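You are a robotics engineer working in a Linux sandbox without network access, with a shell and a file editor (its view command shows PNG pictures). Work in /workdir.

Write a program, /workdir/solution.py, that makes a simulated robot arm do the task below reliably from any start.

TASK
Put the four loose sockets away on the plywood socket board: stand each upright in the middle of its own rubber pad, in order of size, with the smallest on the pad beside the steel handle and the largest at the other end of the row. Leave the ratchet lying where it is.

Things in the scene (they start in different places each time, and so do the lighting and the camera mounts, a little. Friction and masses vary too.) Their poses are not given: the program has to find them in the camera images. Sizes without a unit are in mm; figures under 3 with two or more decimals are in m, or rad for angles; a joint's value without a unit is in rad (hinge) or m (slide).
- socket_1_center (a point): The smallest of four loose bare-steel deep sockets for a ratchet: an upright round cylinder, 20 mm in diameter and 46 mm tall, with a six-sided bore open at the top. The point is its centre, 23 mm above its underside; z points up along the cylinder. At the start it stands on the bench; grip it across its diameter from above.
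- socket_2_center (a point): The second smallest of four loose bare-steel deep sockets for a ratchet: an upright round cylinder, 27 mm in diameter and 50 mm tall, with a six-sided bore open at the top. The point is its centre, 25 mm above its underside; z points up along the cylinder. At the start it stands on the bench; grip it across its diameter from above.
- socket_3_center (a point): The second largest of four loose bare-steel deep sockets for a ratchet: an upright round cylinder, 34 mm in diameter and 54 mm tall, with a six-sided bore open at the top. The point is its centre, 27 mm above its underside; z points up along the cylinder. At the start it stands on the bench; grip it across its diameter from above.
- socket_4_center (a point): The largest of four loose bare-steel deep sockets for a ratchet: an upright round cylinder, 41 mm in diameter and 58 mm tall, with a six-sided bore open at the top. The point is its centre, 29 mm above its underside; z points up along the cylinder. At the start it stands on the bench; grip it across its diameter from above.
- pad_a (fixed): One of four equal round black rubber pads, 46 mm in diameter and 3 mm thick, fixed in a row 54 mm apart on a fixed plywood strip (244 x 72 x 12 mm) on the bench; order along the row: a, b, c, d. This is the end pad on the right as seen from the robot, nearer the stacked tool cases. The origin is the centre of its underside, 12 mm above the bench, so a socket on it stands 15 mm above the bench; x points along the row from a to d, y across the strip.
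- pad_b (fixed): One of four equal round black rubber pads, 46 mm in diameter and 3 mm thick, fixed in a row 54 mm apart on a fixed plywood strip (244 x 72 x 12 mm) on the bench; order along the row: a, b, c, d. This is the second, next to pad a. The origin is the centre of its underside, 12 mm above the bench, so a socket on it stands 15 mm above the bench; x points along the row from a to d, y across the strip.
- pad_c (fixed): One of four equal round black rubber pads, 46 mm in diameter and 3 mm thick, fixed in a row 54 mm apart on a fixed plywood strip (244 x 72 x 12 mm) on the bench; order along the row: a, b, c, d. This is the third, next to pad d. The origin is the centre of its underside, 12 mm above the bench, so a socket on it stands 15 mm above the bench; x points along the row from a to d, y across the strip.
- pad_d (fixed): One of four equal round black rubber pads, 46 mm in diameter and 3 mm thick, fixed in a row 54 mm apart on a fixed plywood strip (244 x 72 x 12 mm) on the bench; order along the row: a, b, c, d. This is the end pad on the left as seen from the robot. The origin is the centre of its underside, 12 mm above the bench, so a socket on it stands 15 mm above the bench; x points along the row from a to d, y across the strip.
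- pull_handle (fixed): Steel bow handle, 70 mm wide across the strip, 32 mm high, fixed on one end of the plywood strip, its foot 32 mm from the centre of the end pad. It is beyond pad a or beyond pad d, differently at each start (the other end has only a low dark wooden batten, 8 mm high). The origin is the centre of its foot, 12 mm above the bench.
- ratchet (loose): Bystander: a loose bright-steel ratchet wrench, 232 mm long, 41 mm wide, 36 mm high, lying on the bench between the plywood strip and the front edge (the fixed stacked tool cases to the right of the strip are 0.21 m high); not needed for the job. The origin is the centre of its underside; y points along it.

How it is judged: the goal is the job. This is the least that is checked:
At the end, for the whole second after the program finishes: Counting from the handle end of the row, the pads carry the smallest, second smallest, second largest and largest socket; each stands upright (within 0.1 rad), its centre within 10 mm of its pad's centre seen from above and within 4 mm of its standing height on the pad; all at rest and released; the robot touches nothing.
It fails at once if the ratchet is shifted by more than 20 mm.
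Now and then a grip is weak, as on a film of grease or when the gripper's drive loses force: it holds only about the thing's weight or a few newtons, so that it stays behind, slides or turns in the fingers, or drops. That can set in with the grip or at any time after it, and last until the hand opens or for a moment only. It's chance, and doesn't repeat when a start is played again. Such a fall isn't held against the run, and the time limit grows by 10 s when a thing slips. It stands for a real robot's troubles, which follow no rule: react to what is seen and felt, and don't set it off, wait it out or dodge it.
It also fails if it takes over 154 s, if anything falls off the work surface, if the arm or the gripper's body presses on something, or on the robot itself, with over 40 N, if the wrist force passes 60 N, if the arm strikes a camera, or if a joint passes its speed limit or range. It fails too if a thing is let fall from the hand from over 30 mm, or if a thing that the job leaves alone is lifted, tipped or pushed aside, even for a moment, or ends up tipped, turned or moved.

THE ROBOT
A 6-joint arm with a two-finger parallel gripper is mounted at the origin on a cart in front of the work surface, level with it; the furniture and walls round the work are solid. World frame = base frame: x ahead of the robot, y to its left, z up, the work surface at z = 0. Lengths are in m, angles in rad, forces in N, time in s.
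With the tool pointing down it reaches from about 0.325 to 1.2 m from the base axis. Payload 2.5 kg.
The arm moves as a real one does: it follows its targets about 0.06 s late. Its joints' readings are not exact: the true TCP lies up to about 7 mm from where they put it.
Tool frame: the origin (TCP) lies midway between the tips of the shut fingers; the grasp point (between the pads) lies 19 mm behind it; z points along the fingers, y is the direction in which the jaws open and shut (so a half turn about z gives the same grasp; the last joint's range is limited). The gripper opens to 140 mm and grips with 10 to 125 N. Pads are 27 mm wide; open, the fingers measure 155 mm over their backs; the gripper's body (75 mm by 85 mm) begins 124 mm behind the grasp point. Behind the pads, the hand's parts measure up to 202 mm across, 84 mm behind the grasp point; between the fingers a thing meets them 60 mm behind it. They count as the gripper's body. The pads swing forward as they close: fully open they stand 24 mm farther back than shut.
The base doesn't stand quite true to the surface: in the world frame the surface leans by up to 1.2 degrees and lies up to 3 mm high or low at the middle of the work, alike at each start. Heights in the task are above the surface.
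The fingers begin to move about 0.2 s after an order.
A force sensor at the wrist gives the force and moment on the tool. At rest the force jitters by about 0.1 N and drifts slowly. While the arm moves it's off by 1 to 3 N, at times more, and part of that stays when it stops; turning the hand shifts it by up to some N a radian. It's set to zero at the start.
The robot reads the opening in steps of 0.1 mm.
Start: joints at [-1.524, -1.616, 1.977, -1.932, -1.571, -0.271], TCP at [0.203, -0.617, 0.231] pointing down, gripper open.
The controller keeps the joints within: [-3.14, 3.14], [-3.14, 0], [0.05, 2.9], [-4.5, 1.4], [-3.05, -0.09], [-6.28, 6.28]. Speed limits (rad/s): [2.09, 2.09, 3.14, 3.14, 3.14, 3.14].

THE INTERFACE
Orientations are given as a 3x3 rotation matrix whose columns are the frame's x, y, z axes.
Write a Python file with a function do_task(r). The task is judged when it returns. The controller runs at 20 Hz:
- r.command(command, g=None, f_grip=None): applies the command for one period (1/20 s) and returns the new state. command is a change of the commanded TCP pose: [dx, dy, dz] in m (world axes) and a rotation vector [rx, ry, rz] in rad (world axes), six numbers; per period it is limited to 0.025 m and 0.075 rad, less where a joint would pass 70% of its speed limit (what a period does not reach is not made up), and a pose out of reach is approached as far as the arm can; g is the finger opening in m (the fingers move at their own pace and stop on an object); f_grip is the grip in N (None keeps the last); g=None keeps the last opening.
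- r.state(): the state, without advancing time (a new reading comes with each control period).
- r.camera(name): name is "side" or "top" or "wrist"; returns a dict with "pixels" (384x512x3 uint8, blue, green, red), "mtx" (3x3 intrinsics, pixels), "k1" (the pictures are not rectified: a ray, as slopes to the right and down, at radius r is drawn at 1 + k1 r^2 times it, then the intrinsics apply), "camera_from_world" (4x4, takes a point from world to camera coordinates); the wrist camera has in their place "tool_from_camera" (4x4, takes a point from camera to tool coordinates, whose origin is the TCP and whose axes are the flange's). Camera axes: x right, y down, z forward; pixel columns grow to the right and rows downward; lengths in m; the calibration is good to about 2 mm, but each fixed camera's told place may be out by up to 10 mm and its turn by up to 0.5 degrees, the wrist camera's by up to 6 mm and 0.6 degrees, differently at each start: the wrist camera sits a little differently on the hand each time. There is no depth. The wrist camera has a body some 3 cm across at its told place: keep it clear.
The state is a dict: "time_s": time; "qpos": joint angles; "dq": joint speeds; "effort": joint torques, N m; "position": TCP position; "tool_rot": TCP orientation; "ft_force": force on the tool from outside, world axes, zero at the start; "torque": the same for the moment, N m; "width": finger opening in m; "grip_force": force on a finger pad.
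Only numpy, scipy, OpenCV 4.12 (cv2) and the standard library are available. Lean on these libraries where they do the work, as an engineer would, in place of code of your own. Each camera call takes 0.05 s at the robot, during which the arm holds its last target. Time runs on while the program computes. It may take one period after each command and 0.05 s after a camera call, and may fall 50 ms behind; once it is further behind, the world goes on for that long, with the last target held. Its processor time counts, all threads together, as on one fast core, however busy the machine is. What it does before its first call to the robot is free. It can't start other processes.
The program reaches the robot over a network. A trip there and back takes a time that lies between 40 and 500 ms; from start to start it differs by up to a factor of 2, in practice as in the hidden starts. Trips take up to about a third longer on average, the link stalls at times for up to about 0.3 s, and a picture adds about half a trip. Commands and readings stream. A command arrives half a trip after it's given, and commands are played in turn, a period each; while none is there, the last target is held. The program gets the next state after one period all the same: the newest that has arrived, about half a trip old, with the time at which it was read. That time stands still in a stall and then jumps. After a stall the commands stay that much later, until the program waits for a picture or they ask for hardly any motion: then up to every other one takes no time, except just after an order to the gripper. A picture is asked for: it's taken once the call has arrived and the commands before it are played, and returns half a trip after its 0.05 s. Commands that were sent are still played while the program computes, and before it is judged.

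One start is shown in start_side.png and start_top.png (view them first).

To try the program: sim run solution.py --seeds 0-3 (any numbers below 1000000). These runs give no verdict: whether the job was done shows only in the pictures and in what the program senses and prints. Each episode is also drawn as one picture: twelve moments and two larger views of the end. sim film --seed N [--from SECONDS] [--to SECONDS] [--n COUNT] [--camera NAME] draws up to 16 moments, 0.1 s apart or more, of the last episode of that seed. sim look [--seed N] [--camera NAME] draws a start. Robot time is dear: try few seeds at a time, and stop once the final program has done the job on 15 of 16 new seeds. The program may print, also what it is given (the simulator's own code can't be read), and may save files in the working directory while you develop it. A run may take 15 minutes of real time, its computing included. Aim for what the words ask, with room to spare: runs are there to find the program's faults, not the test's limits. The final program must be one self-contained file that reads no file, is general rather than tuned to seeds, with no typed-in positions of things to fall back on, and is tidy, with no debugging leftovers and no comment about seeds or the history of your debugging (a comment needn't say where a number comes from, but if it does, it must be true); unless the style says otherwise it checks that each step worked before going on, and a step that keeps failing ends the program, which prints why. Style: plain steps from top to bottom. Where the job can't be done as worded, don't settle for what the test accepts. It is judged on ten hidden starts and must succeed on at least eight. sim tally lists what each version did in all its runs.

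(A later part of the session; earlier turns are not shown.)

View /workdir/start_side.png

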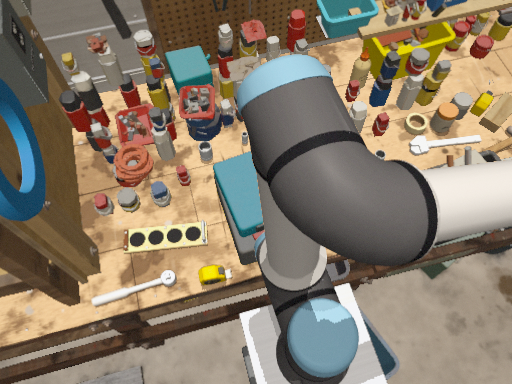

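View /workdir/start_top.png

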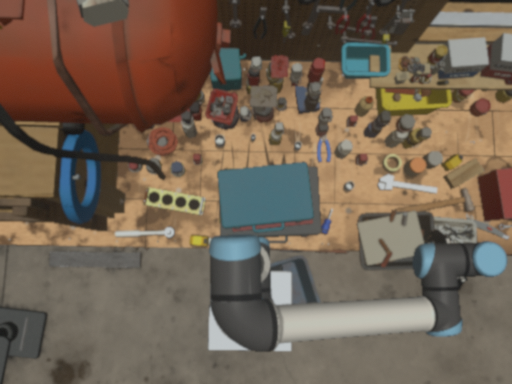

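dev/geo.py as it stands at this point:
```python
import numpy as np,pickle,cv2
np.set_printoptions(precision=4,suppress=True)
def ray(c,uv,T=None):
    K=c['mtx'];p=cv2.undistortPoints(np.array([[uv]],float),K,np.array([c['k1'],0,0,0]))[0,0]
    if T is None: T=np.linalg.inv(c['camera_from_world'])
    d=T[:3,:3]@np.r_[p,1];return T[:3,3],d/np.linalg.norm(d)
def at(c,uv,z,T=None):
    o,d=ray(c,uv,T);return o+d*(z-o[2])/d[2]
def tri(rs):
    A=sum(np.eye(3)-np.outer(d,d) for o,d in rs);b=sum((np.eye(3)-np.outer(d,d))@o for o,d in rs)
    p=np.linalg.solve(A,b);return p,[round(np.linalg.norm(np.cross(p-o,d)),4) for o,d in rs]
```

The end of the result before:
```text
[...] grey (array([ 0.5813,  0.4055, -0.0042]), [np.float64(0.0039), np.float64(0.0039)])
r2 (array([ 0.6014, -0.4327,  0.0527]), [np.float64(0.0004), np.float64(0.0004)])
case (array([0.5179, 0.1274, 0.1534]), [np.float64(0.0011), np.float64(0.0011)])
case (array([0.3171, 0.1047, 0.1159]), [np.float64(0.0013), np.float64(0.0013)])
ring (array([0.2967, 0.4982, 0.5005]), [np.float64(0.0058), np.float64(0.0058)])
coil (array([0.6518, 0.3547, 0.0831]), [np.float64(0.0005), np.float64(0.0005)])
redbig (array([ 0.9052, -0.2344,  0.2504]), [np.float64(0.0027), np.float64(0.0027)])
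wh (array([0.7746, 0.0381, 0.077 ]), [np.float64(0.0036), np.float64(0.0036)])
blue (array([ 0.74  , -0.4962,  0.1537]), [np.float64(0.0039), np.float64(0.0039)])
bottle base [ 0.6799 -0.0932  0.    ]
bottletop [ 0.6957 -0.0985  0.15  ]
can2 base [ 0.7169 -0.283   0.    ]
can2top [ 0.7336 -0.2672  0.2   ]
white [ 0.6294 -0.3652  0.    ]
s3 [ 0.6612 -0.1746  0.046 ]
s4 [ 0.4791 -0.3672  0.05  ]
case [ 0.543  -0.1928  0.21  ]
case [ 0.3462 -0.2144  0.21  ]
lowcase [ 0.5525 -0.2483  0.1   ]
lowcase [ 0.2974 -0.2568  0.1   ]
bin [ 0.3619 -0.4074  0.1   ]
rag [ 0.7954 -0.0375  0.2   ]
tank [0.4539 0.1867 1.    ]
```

```bash
cd /workdir; cat > dev/p1.py <<'E'
import numpy as np, pickle
from scipy.spatial.transform import Rotation as Rot
np.set_printoptions(precision=4,suppress=True)
def down(yaw):
    c,s=np.cos(yaw),np.sin(yaw); return np.array([[c,s,0],[s,-c,0],[0,0,-1.]])
def do_task(r):
    s=r.state(); P=[s['position'].copy(),s['tool_rot'].copy()]; log=[]; tr=[]
    def cmd(c,g=None):
        s=r.command(c,g); tr.append((s,P[0].copy())); return s
    def move(p,yaw,g=None):
        dp=np.array(p)-P[0]; dr=Rot.from_matrix(down(np.radians(yaw))@P[1].T).as_rotvec()
        n=int(max(np.linalg.norm(dp)/.016*1.57,np.linalg.norm(dr)/.06*1.57,10))
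        for w in np.diff(.5-.5*np.cos(np.linspace(0,np.pi,n+1))): cmd(np.r_[dp*w,dr*w],g)
        P[0]=np.array(p);P[1]=down(np.radians(yaw))
    def shot(n=4):
        for i in range(n): cmd(np.zeros(6))
        c=r.camera('wrist'); s=r.state(); log.append((c,s))
        print(len(log)-1,round(s['time_s'],2),s['position']-P[0],np.abs(s['dq']).max().round(4),s['ft_force'],s['width'])
    tp={n:r.camera(n) for n in ['top','side']}
    move([.203,-.617,.30],-72)
    move([.48,-.36,.30],-180,.07);shot()
    for p in [(.58,-.3),(.66,-.25),(.66,-.17),(.66,-.07),(.66,.03),(.66,.13),(.58,.13),(.58,.22)]:
        move([*p,.30],-180);shot()
    move([.45,.30,.28],-110);shot()
    tp['side2']=r.camera('side')
    move([.45,.30,.15],-110);shot()
    move([.45,.30,.15],-180);shot()
    move([.45,.30,.15],-40);shot()
    move([.45,.30,.15],-110,0);shot(20)
    move([.45,.30,.15],-110,.03);shot(10)
    move([.45,.30,.15],-110,.14);shot(20)
    pickle.dump((tp,log,tr),open('/workdir/dev/p1.pkl','wb'))
E
sim run dev/p1.py --seeds 0; python3 -c "
import pickle,cv2,numpy as np
tp,log,tr=pickle.load(open('dev/p1.pkl','rb'))
ims=[c['pixels'] for c,s in log]
cv2.imwrite('/tmp/m.png',np.vstack([np.hstack(ims[i:i+4]) for i in range(0,16,4)]))"
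```

View /tmp/m.png

```text
seed 0: ran (25.97 s)
  peaks (forces smoothed over 0.04 s; joint_speed as a share of its limit): {'wrist_N': 2.76, 'joint_speed': 0.5}
  printed:
    0 3.61 [ 0. -0.  0.] 0.0009 [ 0.0963 -0.9355 -0.0913] 0.06998399999999999
    1 4.53 [ 0.  0. -0.] 0.0007 [ 0.3669 -0.7027 -0.1189] 0.06998399999999999
    2 5.38 [ 0.  0. -0.] 0.0015 [ 0.5052 -0.9731  0.1203] 0.06998399999999999
    3 6.24 [0. 0. 0.] 0.001 [ 0.2628 -0.5777 -0.1625] 0.06998399999999999
    4 7.1 [0. 0. 0.] 0.0014 [ 0.4505 -0.7584  0.0213] 0.06998399999999999
    5 7.96 [0. 0. 0.] 0.0008 [ 0.4573 -1.0086  0.0099] 0.06998399999999999
    6 8.82 [0. 0. 0.] 0.001 [ 0.3809 -1.0999 -0.1102] 0.06998399999999999
    7 9.7 [-0. -0.  0.] 0.0006 [ 0.516  -1.1017  0.0963] 0.06998399999999999
    8 10.56 [-0.  0.  0.] 0.001 [ 0.2674 -0.9346  0.2676] 0.06998399999999999
    9 12.47 [ 0. -0.  0.] 0.0006 [0.4277 0.0736 0.1287] 0.06998399999999999
    10 13.57 [ 0. -0. -0.] 0.0014 [ 0.2852 -0.2614 -0.0777] 0.06998399999999999
    11 15.49 [-0. -0. -0.] 0.001 [ 0.4425 -1.0056 -0.0302] 0.06998399999999999
    12 19.01 [ 0. -0.  0.] 0.0007 [-0.5674  0.1341 -0.2188] 0.06998399999999999
    13 21.73 [-0. -0. -0.] 0.0006 [ 0.6251 -0.1187  0.2796] 0.0
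    14 22.89 [-0. -0. -0.] 0.0007 [0.6064 0.0171 0.2876] 0.030024
    15 24.63 [-0. -0. -0.] 0.0009 [ 0.3279 -0.0165 -0.1736] 0.13996799999999998
seed 0 drawn, picture: /workdir/pics/film_2_0.png
1 run
```

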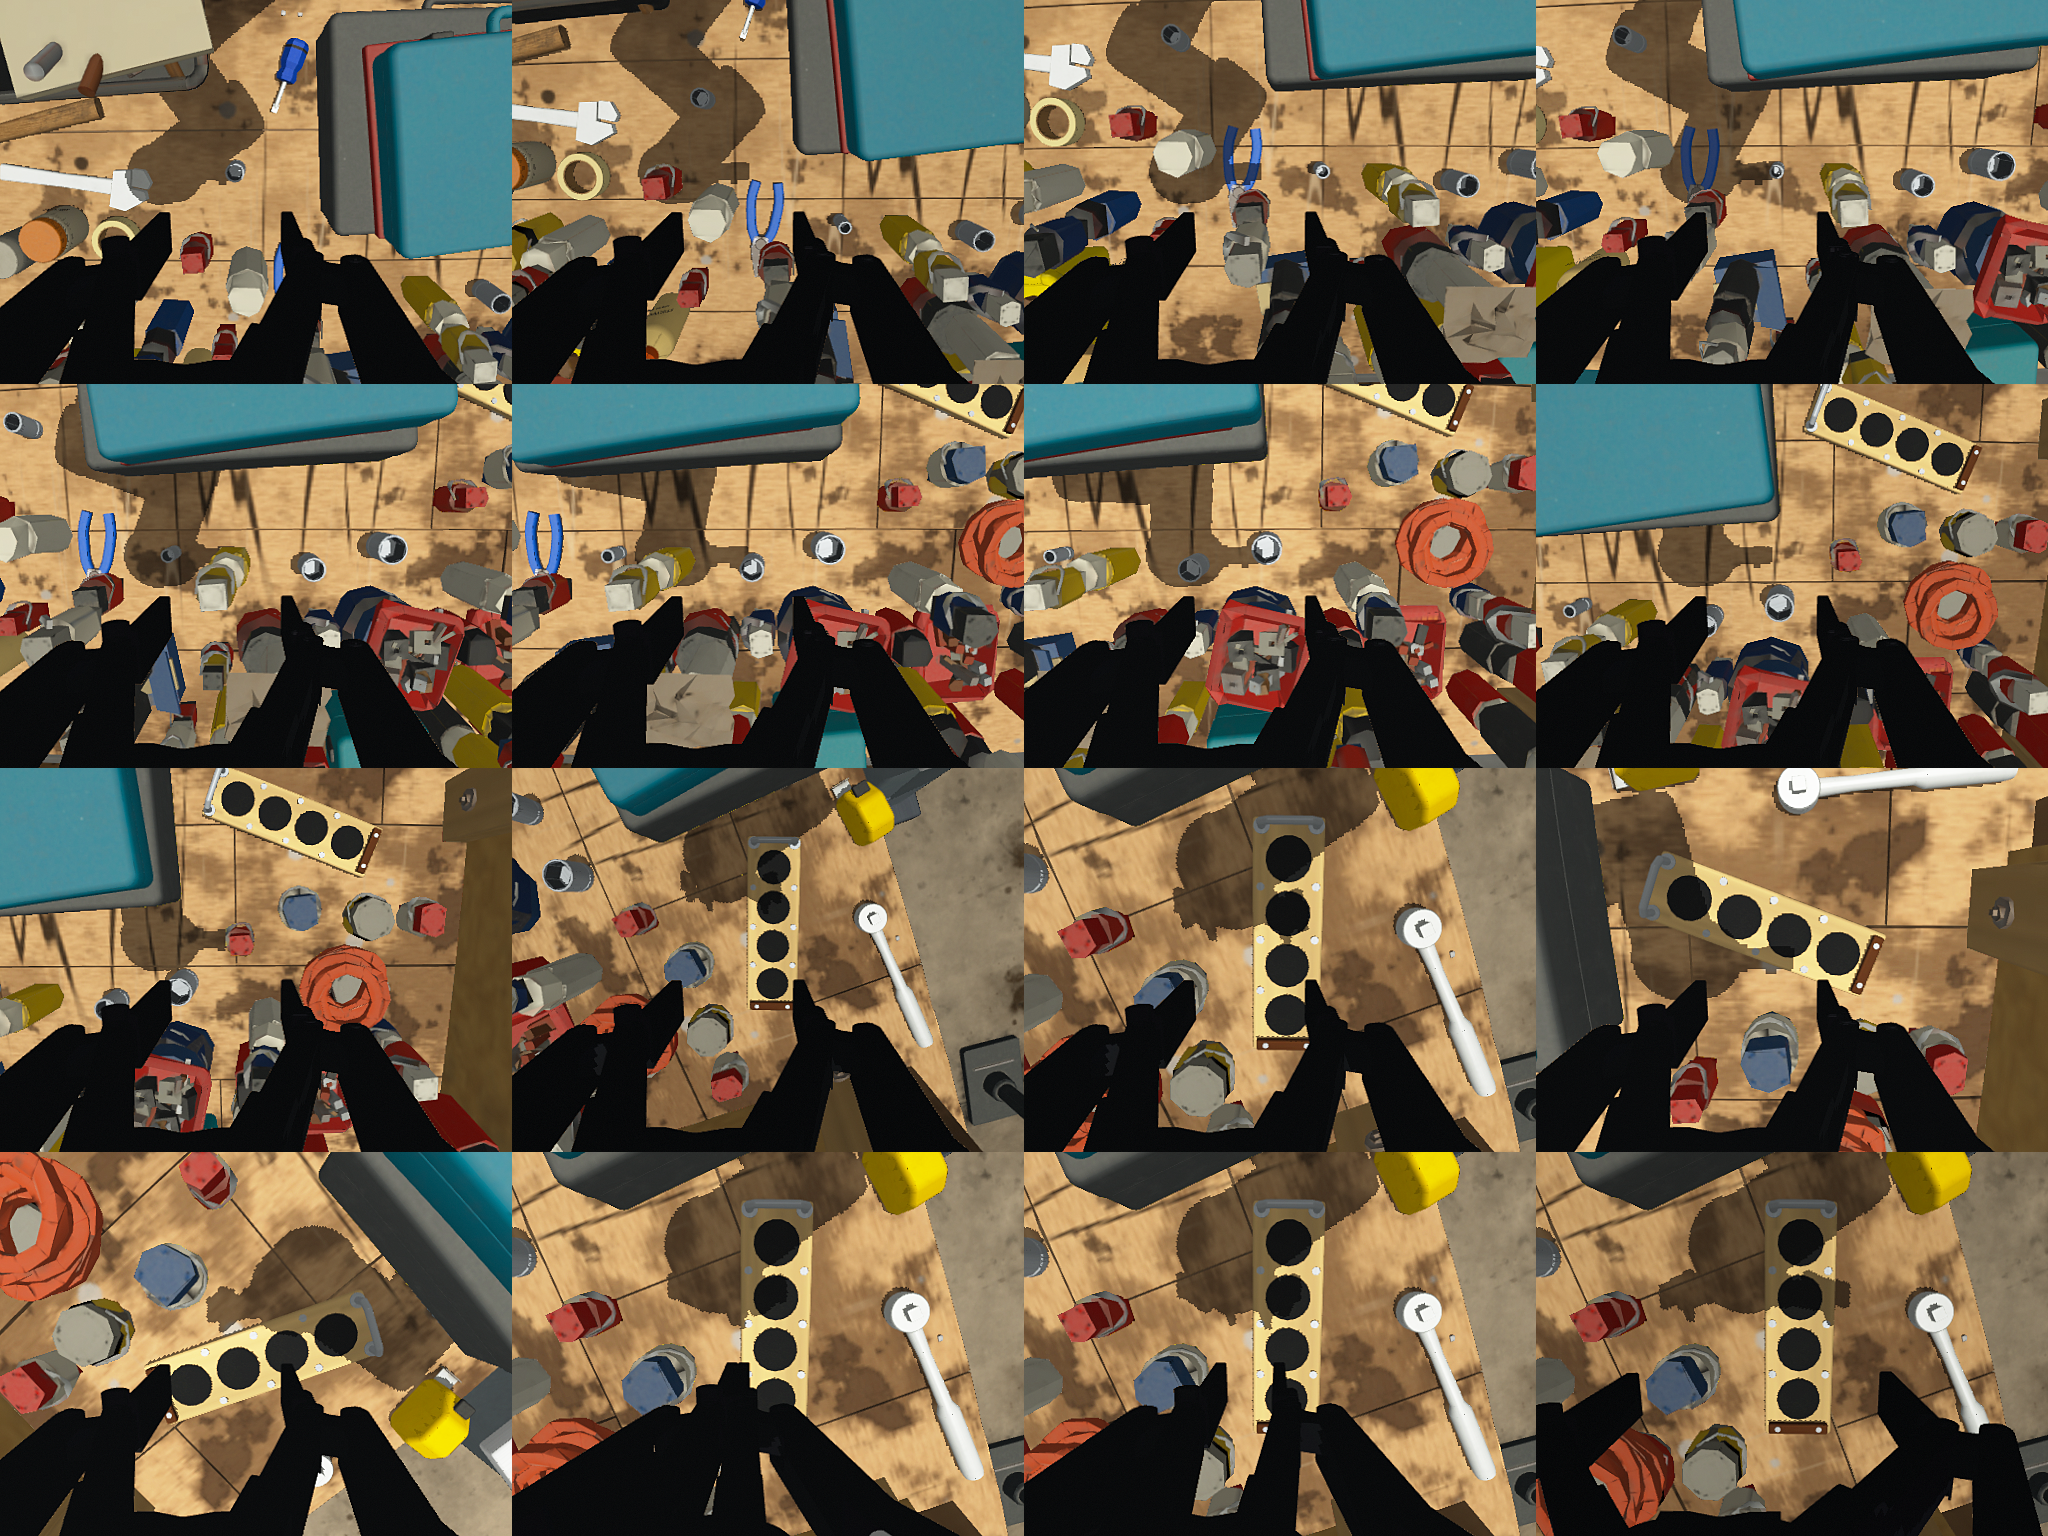

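```bash
cd /workdir; python3 -c "
import pickle,cv2,numpy as np
tp,log,tr=pickle.load(open('dev/p1.pkl','rb'))
cv2.imwrite('/tmp/m.png',np.vstack([np.hstack([cv2.resize(log[i][0]['pixels'],None,fx=2,fy=2,interpolation=cv2.INTER_CUBIC) for i in r]) for r in [(2,3),(5,6)]]))
t=np.array([s['time_s'] for s,p in tr]);print(np.diff(t)[:60].round(3))
f=np.array([s['ft_force'] for s,p in tr]);print(f[:,2].min(),f[:,2].max())
print([round(s['width'],4) for s,p in tr[-90:]])
"
```

View /tmp/m.png

View /workdir/pics/film_2_0.png

```text
[0.05  0.05  0.05  0.042 0.058 0.05  0.05  0.05  0.05  0.05  0.05  0.042
 0.058 0.05  0.05  0.05  0.05  0.05  0.05  0.042 0.058 0.05  0.05  0.042
 0.058 0.05  0.05  0.05  0.05  0.05  0.05  0.05  0.05  0.05  0.05  0.05
 0.05  0.05  0.042 0.058 0.05  0.042 0.058 0.05  0.05  0.05  0.05  0.05
 0.05  0.05  0.05  0.042 0.058 0.05  0.05  0.05  0.05  0.042 0.058 0.05 ]
-3.560649511233385 2.8387005445034994
[0.0001, 0.0, 0.0, 0.0, 0.0, 0.0, 0.0, 0.0, 0.0, 0.0, 0.0, 0.0, 0.0, 0.0, 0.0, 0.0, 0.0, 0.0, 0.0, 0.0, 0.0, 0.0, 0.0, 0.0, 0.0, 0.0, 0.0, 0.0, 0.0, 0.0, 0.0, 0.0, 0.0, 0.0, 0.0, 0.0, 0.0, 0.0, 0.0, 0.0, 0.0, 0.0, 0.0, 0.0, 0.0, 0.0059, 0.0181, 0.0289, 0.0299, 0.03, 0.03, 0.03, 0.03, 0.03, 0.03, 0.03, 0.03, 0.03, 0.03, 0.03, 0.03, 0.03, 0.03, 0.03, 0.03, 0.034, 0.0461, 0.0586, 0.0711, 0.0815, 0.0961, 0.1086, 0.1211, 0.1336, 0.1398, 0.14, 0.14, 0.14, 0.14, 0.14, 0.14, 0.14, 0.14, 0.14, 0.14, 0.14, 0.14, 0.14, 0.14, 0.14]
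```

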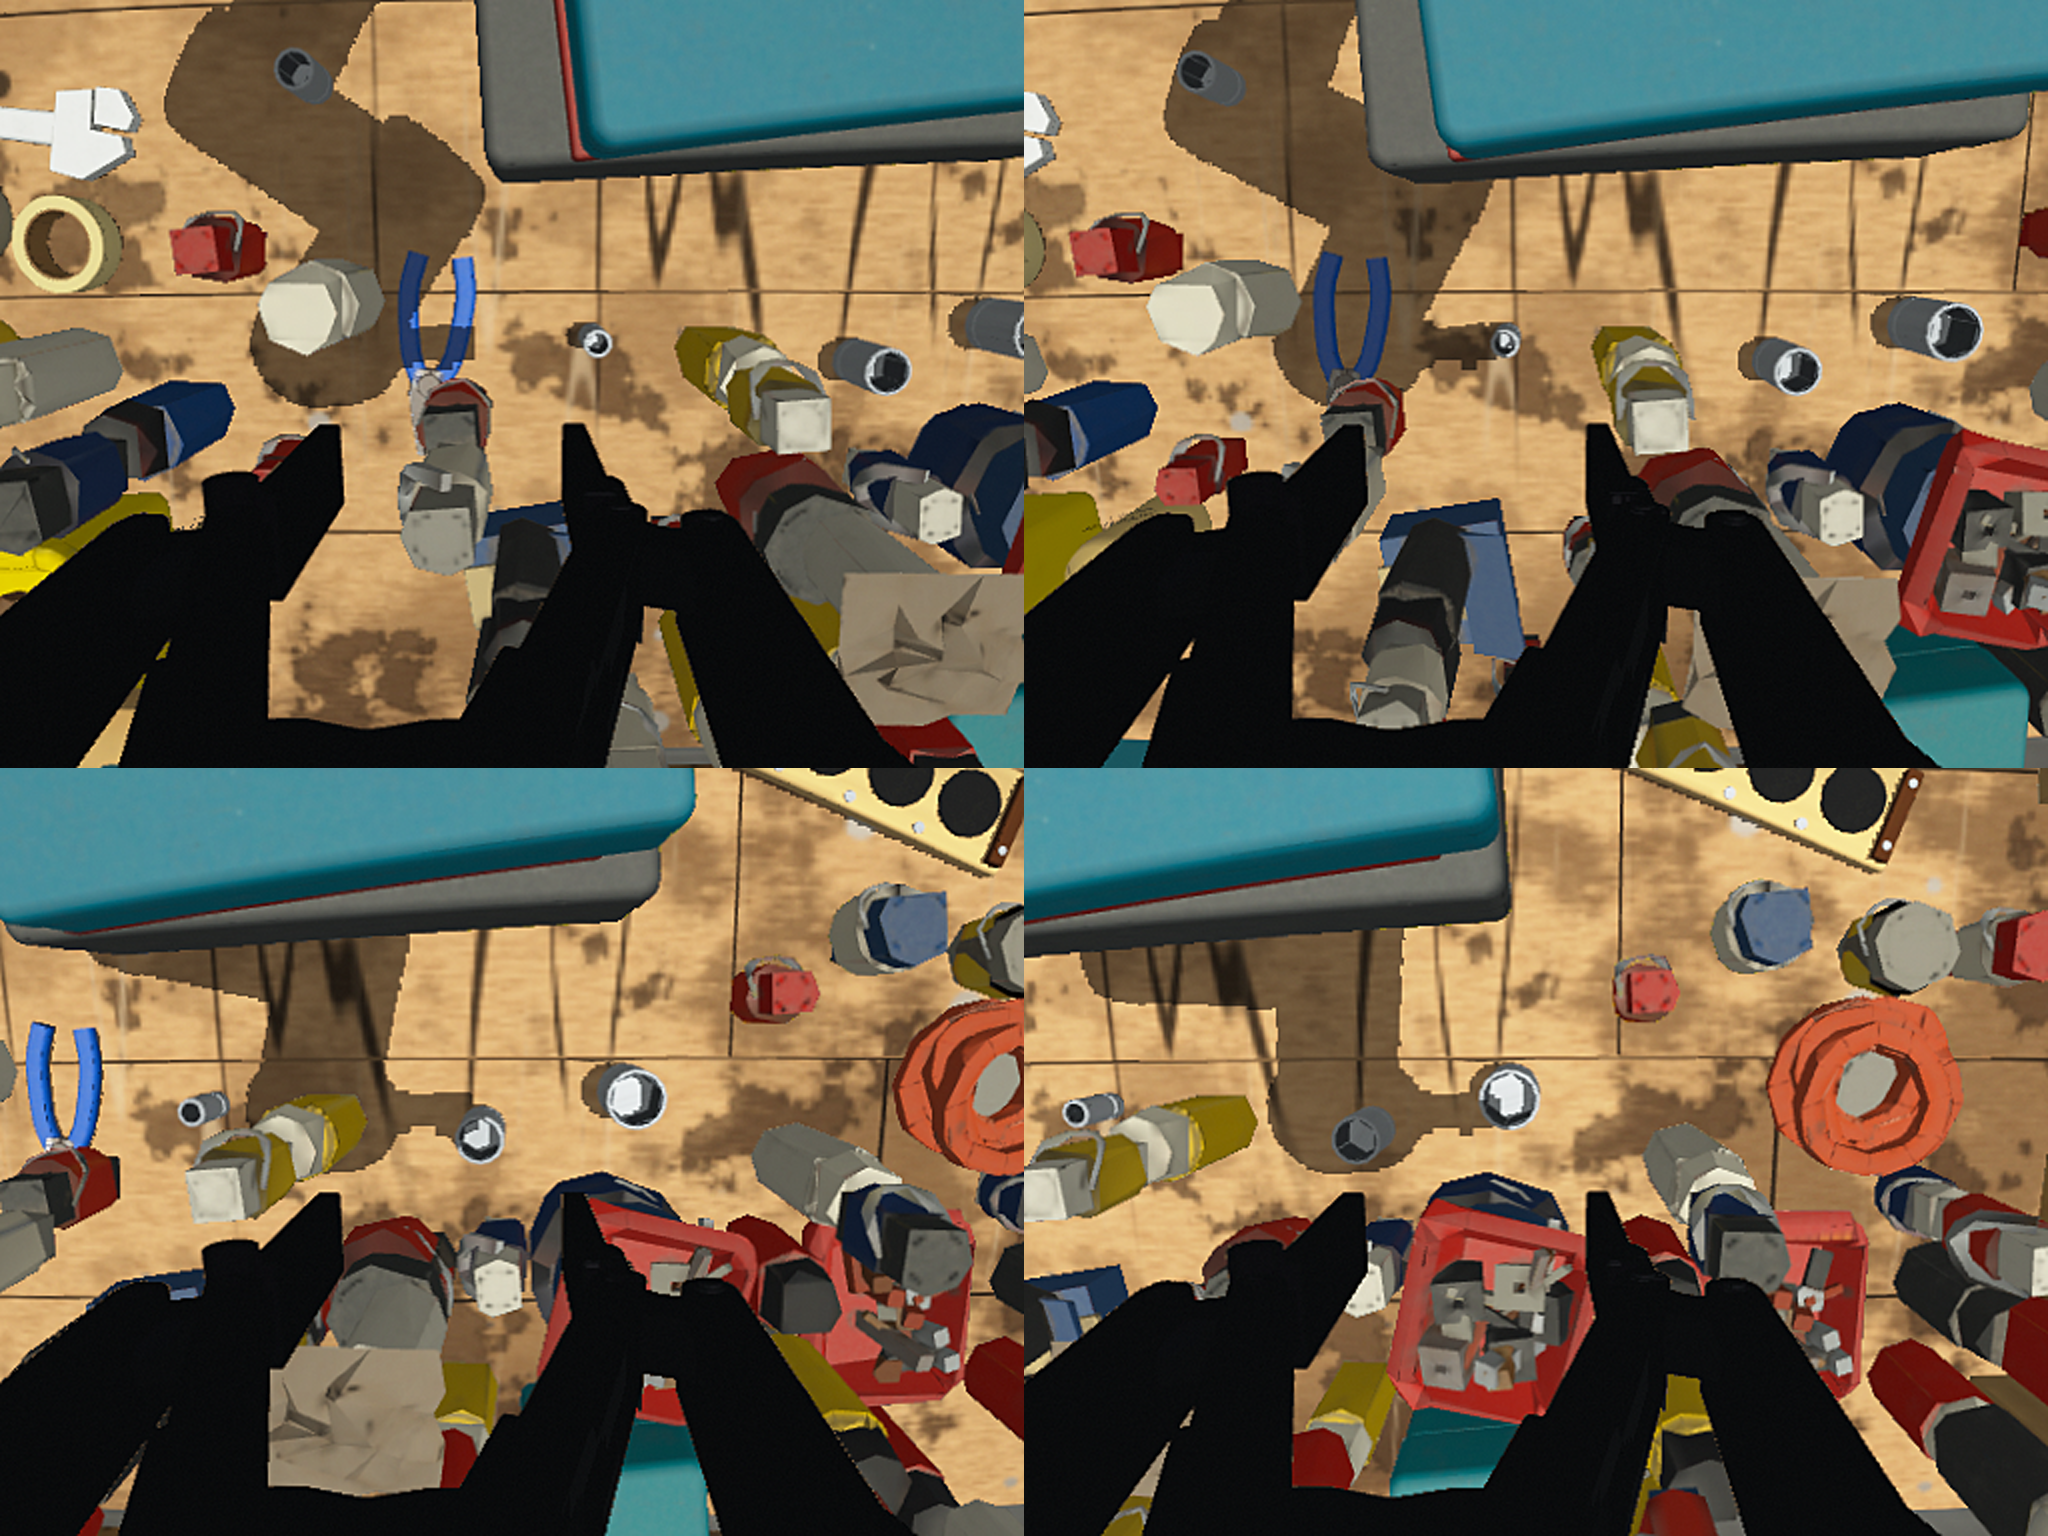

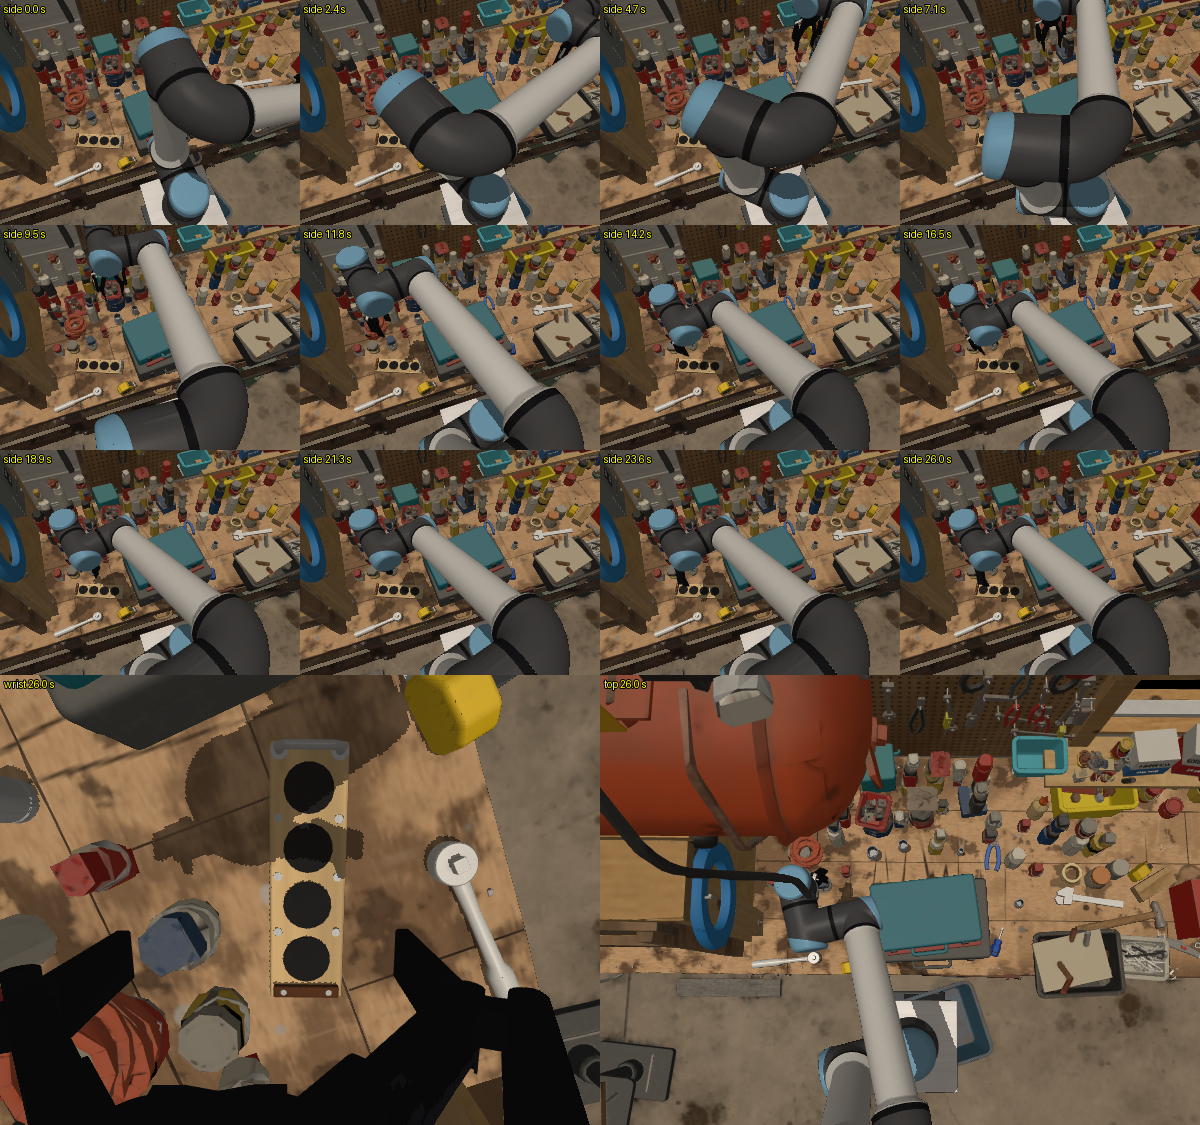

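```bash
cd /workdir; cat > dev/hm.py <<'E'
import sys;sys.path.insert(0,'dev')
from geo import *
import time
tp,log,tr=pickle.load(open('dev/p1.pkl','rb'))
def T(i):
    c,s=log[i];M=np.eye(4);M[:3,:3]=s['tool_rot'];M[:3,3]=s['position'];return M@c['tool_from_camera']
def t(n,*obs): print(n,tri([ray(log[i][0],(u/2-.25,v/2-.25),T(i)) for i,u,v in obs]))
t('bottle',(2,796,424),(3,1658-1024,426),(5,220,1194-768))
t('can2',(2,438,537),(4,2*8,2*(643-384)))
t('can',(6,1748-1024,1245-768),(5,930,1250-768))
t('whitehex',(2,940,515),(3,1840-1024,515),(5,494,1284-768))
t('traycorner',(3,1938-1024,434),(6,1422-1024,1212-768))
t('traycorner2',(5,755,1238-768),(6,1600-1024,1236-768))
t('rag',(2,845,575),(5,272,1350-768))
t('s4',(3,1953-1024,332),(5,637,1098-768),(6,1509-1024,1098-768))
t('s3',(2,887,371),(3,1796-1024,371),(5,479,1139-768),(6,1357-1024,1140-768))
t('s1',(2,597,342),(3,1505-1024,342),(5,191,1112-768),(6,1076-1024,1112-768))
t('s2',(0,470,344),(1,2*(701-512),196),(2,294,68),(3,1196-1024,71))
t('red',(5,794,993-768),(6,1655-1024,993-768))
t('blue',(5,913,926-768),(6,1778-1024,926-768))
t('white',(2,297,315),(3,1186-1024,315))
t('casecorner',(2,590,150),(3,1455-1024,150))
t('casecorner',(5,690,812-768),(6,1495-1024,812-768))
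t('grey',(9,2*(709-512),2*(1032-768)),(10,2*(1197-1024),2*(1085-768)))
E
python3 dev/hm.py
```

```text
bottle (array([ 0.6814, -0.0907,  0.1927]), [np.float64(0.0008), np.float64(0.0005), np.float64(0.0006)])
can2 (array([ 0.7104, -0.2592,  0.2507]), [np.float64(0.0029), np.float64(0.0029)])
can (array([0.7039, 0.2506, 0.2076]), [np.float64(0.0015), np.float64(0.0015)])
whitehex (array([0.76  , 0.04  , 0.1129]), [np.float64(0.0006), np.float64(0.0003), np.float64(0.0003)])
traycorner (array([0.7055, 0.0857, 0.1319]), [np.float64(0.0028), np.float64(0.0028)])
traycorner2 (array([0.718 , 0.1864, 0.1481]), [np.float64(0.0007), np.float64(0.0007)])
rag (array([ 0.7548, -0.0656,  0.2075]), [np.float64(0.0015), np.float64(0.0015)])
s4 (array([0.6521, 0.1333, 0.0555]), [np.float64(0.0003), np.float64(0.0005), np.float64(0.0003)])
s3 (array([0.6806, 0.0289, 0.0502]), [np.float64(0.0006), np.float64(0.0005), np.float64(0.0003), np.float64(0.0008)])
s1 (array([ 0.6623, -0.1707,  0.0434]), [np.float64(0.0007), np.float64(0.0007), np.float64(0.0007), np.float64(0.0005)])
s2 (array([ 0.4842, -0.3682,  0.045 ]), [np.float64(0.0014), np.float64(0.0013), np.float64(0.0008), np.float64(0.0009)])
red (array([0.5839, 0.2228, 0.0849]), [np.float64(0.0004), np.float64(0.0004)])
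blue (array([0.5424, 0.2984, 0.077 ]), [np.float64(0.0009), np.float64(0.0009)])
white (array([ 0.6358, -0.3536,  0.1149]), [np.float64(0.0002), np.float64(0.0002)])
casecorner (array([ 0.549 , -0.19  ,  0.1523]), [np.float64(0.0), np.float64(0.0)])
casecorner (array([0.5052, 0.1321, 0.1802]), [np.float64(0.0003), np.float64(0.0003)])
grey (array([0.5433, 0.3904, 0.0704]), [np.float64(0.001), np.float64(0.001)])
```

```bash
cd /workdir; cat > dev/p2.py <<'E'
import numpy as np, pickle,time,os
from scipy.spatial.transform import Rotation as Rot
def do_task(r):
    d={n:r.camera(n) for n in ['top','side','wrist']}
    pickle.dump(d,open('/workdir/dev/st_%d.pkl'%int(d['top']['mtx'][0,0]*1000),'wb'))
    print(np.linalg.inv(d['top']['camera_from_world'])[:3,3],np.linalg.inv(d['side']['camera_from_world'])[:3,3],d['wrist']['tool_from_camera'][:3,3],d['wrist']['mtx'][0],r.state()['time_s'])
E
sim run dev/p2.py --seeds 1-6 | grep -v peaks; ls dev
cat > dev/tank.py <<'E'
import sys,glob;sys.path.insert(0,'dev')
from geo import *
ds=[pickle.load(open(f,'rb')) for f in glob.glob('dev/st_*.pkl')+['dev/p0.pkl']]
g=lambda d:cv2.cvtColor(d['top']['pixels'],cv2.COLOR_BGR2GRAY)
ref=ds[-1]
for n,(u,v) in dict(hose=(514,550),drain=(445,410),strap=(345,425),nozzle=(695,125),bracket=(690,262),spot=(570,285),coil=(503,438),ringnut=(245,555),ringbot=(258,685),wheel=(238,412)).items():
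    u//=3;v//=3;t=g(ref)[v-9:v+10,u-9:u+10];rs=[ray(ref['top'],(u,v))]
    for d in ds[:-1]:
        v0=max(v-45,0);m=cv2.matchTemplate(g(d)[v0:v+45,u-45:u+45],t,cv2.TM_CCOEFF_NORMED);_,mx,_,l=cv2.minMaxLoc(m)
        if mx>.8: rs.append(ray(d['top'],(l[0]+9+u-45,l[1]+9+v0)))
    p,e=tri(rs);print(n,p,len(rs),max(e))
for u in (0,100,200,300):
  print([at(ref['side'],(u,0),z) for z in (.6,.7,.8)])
E
python3 dev/tank.py
```

```text
seed 1: ran (1.92 s)
  printed:
    [0.19604061 0.01066105 1.87703748] [-0.12356242  0.18051898  1.22655665] [ 0.06548964  0.02093791 -0.22372086] [355.2143359    0.         256.03202817] 0.5667
seed 2: ran (1.91 s)
  printed:
    [1.85522286e-01 8.93799375e-04 1.91018761e+00] [-0.11733933  0.17797209  1.22238112] [ 0.06548882  0.02094045 -0.2237225 ] [355.2143359    0.         256.03202817] 0.5583
seed 3: ran (1.79 s)
  printed:
    [2.00359491e-01 7.74838741e-04 1.90439145e+00] [-0.14166997  0.17732839  1.21955234] [ 0.06548954  0.02093939 -0.22372063] [355.2143359    0.         256.03202817] 0.4583
seed 4: ran (1.89 s)
  printed:
    [0.19909693 0.0083381  1.87189074] [-0.13473568  0.18040599  1.22712955] [ 0.06548986  0.02093665 -0.2237207 ] [355.2143359    0.         256.03202817] 0.5417
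seed 5: ran (1.92 s)
  printed:
    [0.1744953  0.00748968 1.9028489 ] [-0.11470086  0.17005105  1.21463063] [ 0.0654888   0.02094107 -0.22372234] [355.2143359    0.         256.03202817] 0.5583
seed 6: ran (1.95 s)
  printed:
    [ 0.18047359 -0.01027216  1.90648583] [-0.14008185  0.17460091  1.23003742] [ 0.06548971  0.02093819 -0.22372054] [355.2143359    0.         256.03202817] 0.5917
6 run
geo.py
hm.py
p0.pkl
p0.py
p1.pkl
p1.py
p2.py
st_476899.pkl
top_1.png
top_10.png
top_11.png
top_12.png
top_2.png
top_3.png
top_4.png
top_5.png
top_6.png
top_7.png
top_8.png
top_9.png
hose [0.4309 0.2638 0.5021] 2 0.0035
drain [0.4534 0.2359 0.9397] 2 0.0044
strap [0.2316 0.0546 1.7681] 1 0.0
nozzle [0.5922 0.0601 1.0781] 2 0.003
bracket [ 1.7315  0.2229 -2.1135] 2 0.0038
spot [0.4635 0.122  1.1504] 2 0.0046
coil [ 0.7763  0.451  -0.427 ] 2 0.0014
ringnut [0.4853 0.6638 0.1313] 2 0.0045
ringbot [ 0.394   0.9594 -0.7876] 2 0.0034
wheel [0.5585 0.5273 0.5377] 2 0.0055
[array([0.754 , 0.4487, 0.6   ]), array([0.6055, 0.4035, 0.7   ]), array([0.4569, 0.3583, 0.8   ])]
[array([0.6876, 0.256 , 0.6   ]), array([0.5501, 0.2427, 0.7   ]), array([0.4126, 0.2295, 0.8   ])]
[array([0.621 , 0.0647, 0.6   ]), array([0.4946, 0.0832, 0.7   ]), array([0.3681, 0.1017, 0.8   ])]
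[array([ 0.5545, -0.1239,  0.6   ]), array([ 0.4391, -0.0741,  0.7   ]), array([ 0.3237, -0.0243,  0.8   ])]
```

```bash
cd /workdir; python3 - <<'E'
s=open('dev/p1.py').read()
a=s.index("    move([.203");
s=s[:a]+'''    move([.22,-.60,.30],-80)
    for p in [(.48,-.42),(.58,-.33),(.75,-.30),(.65,-.20),(.75,-.14),(.65,-.05),(.75,.01),(.65,.09),(.75,.15),(.62,.21)]:
        move([*p,.30],-180);shot(2)
    move([.47,.32,.26],-180);shot(2)
    move([.47,.32,.12],-180);shot(2)
    move([.44,.33,.12],-100);shot(2)
    move([.42,.32,.12],-10);shot(2)
    import time
    pickle.dump((tp,log,tr),open('/workdir/dev/sv_%d.pkl'%int(tp['top']['pixels'].sum()%100000),'wb'))
    print(tp['top']['pixels'].sum()%100000)
'''
open('dev/p3.py','w').write(s.replace("print(len(log)","(len(log)"))
E
sim run dev/p3.py --seeds 1-3; python3 -c "
import pickle,cv2,numpy as np,glob
rows=[]
for f in sorted(glob.glob('dev/sv_*')):
  tp,log,tr=pickle.load(open(f,'rb'))
  rows.append(np.hstack([log[i][0]['pixels'] for i in (0,4,7,13)]))
cv2.imwrite('/tmp/m.png',np.vstack(rows))"
```

View /tmp/m.png

```text
seed 1: ran (19.99 s)
  peaks (forces smoothed over 0.04 s; joint_speed as a share of its limit): {'wrist_N': 2.73, 'joint_speed': 0.5}
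  printed:
    66216
seed 2: ran (20.05 s)
  peaks (forces smoothed over 0.04 s; joint_speed as a share of its limit): {'wrist_N': 5.08, 'joint_speed': 0.5}
  printed:
    33621
seed 3: ran (19.31 s)
  peaks (forces smoothed over 0.04 s; joint_speed as a share of its limit): {'wrist_N': 5.78, 'joint_speed': 0.5}
  printed:
    24840
seed 1 drawn, picture: /workdir/pics/film_11_1.png
seed 2 drawn, picture: /workdir/pics/film_11_2.png
seed 3 drawn, picture: /workdir/pics/film_11_3.png
3 run
```

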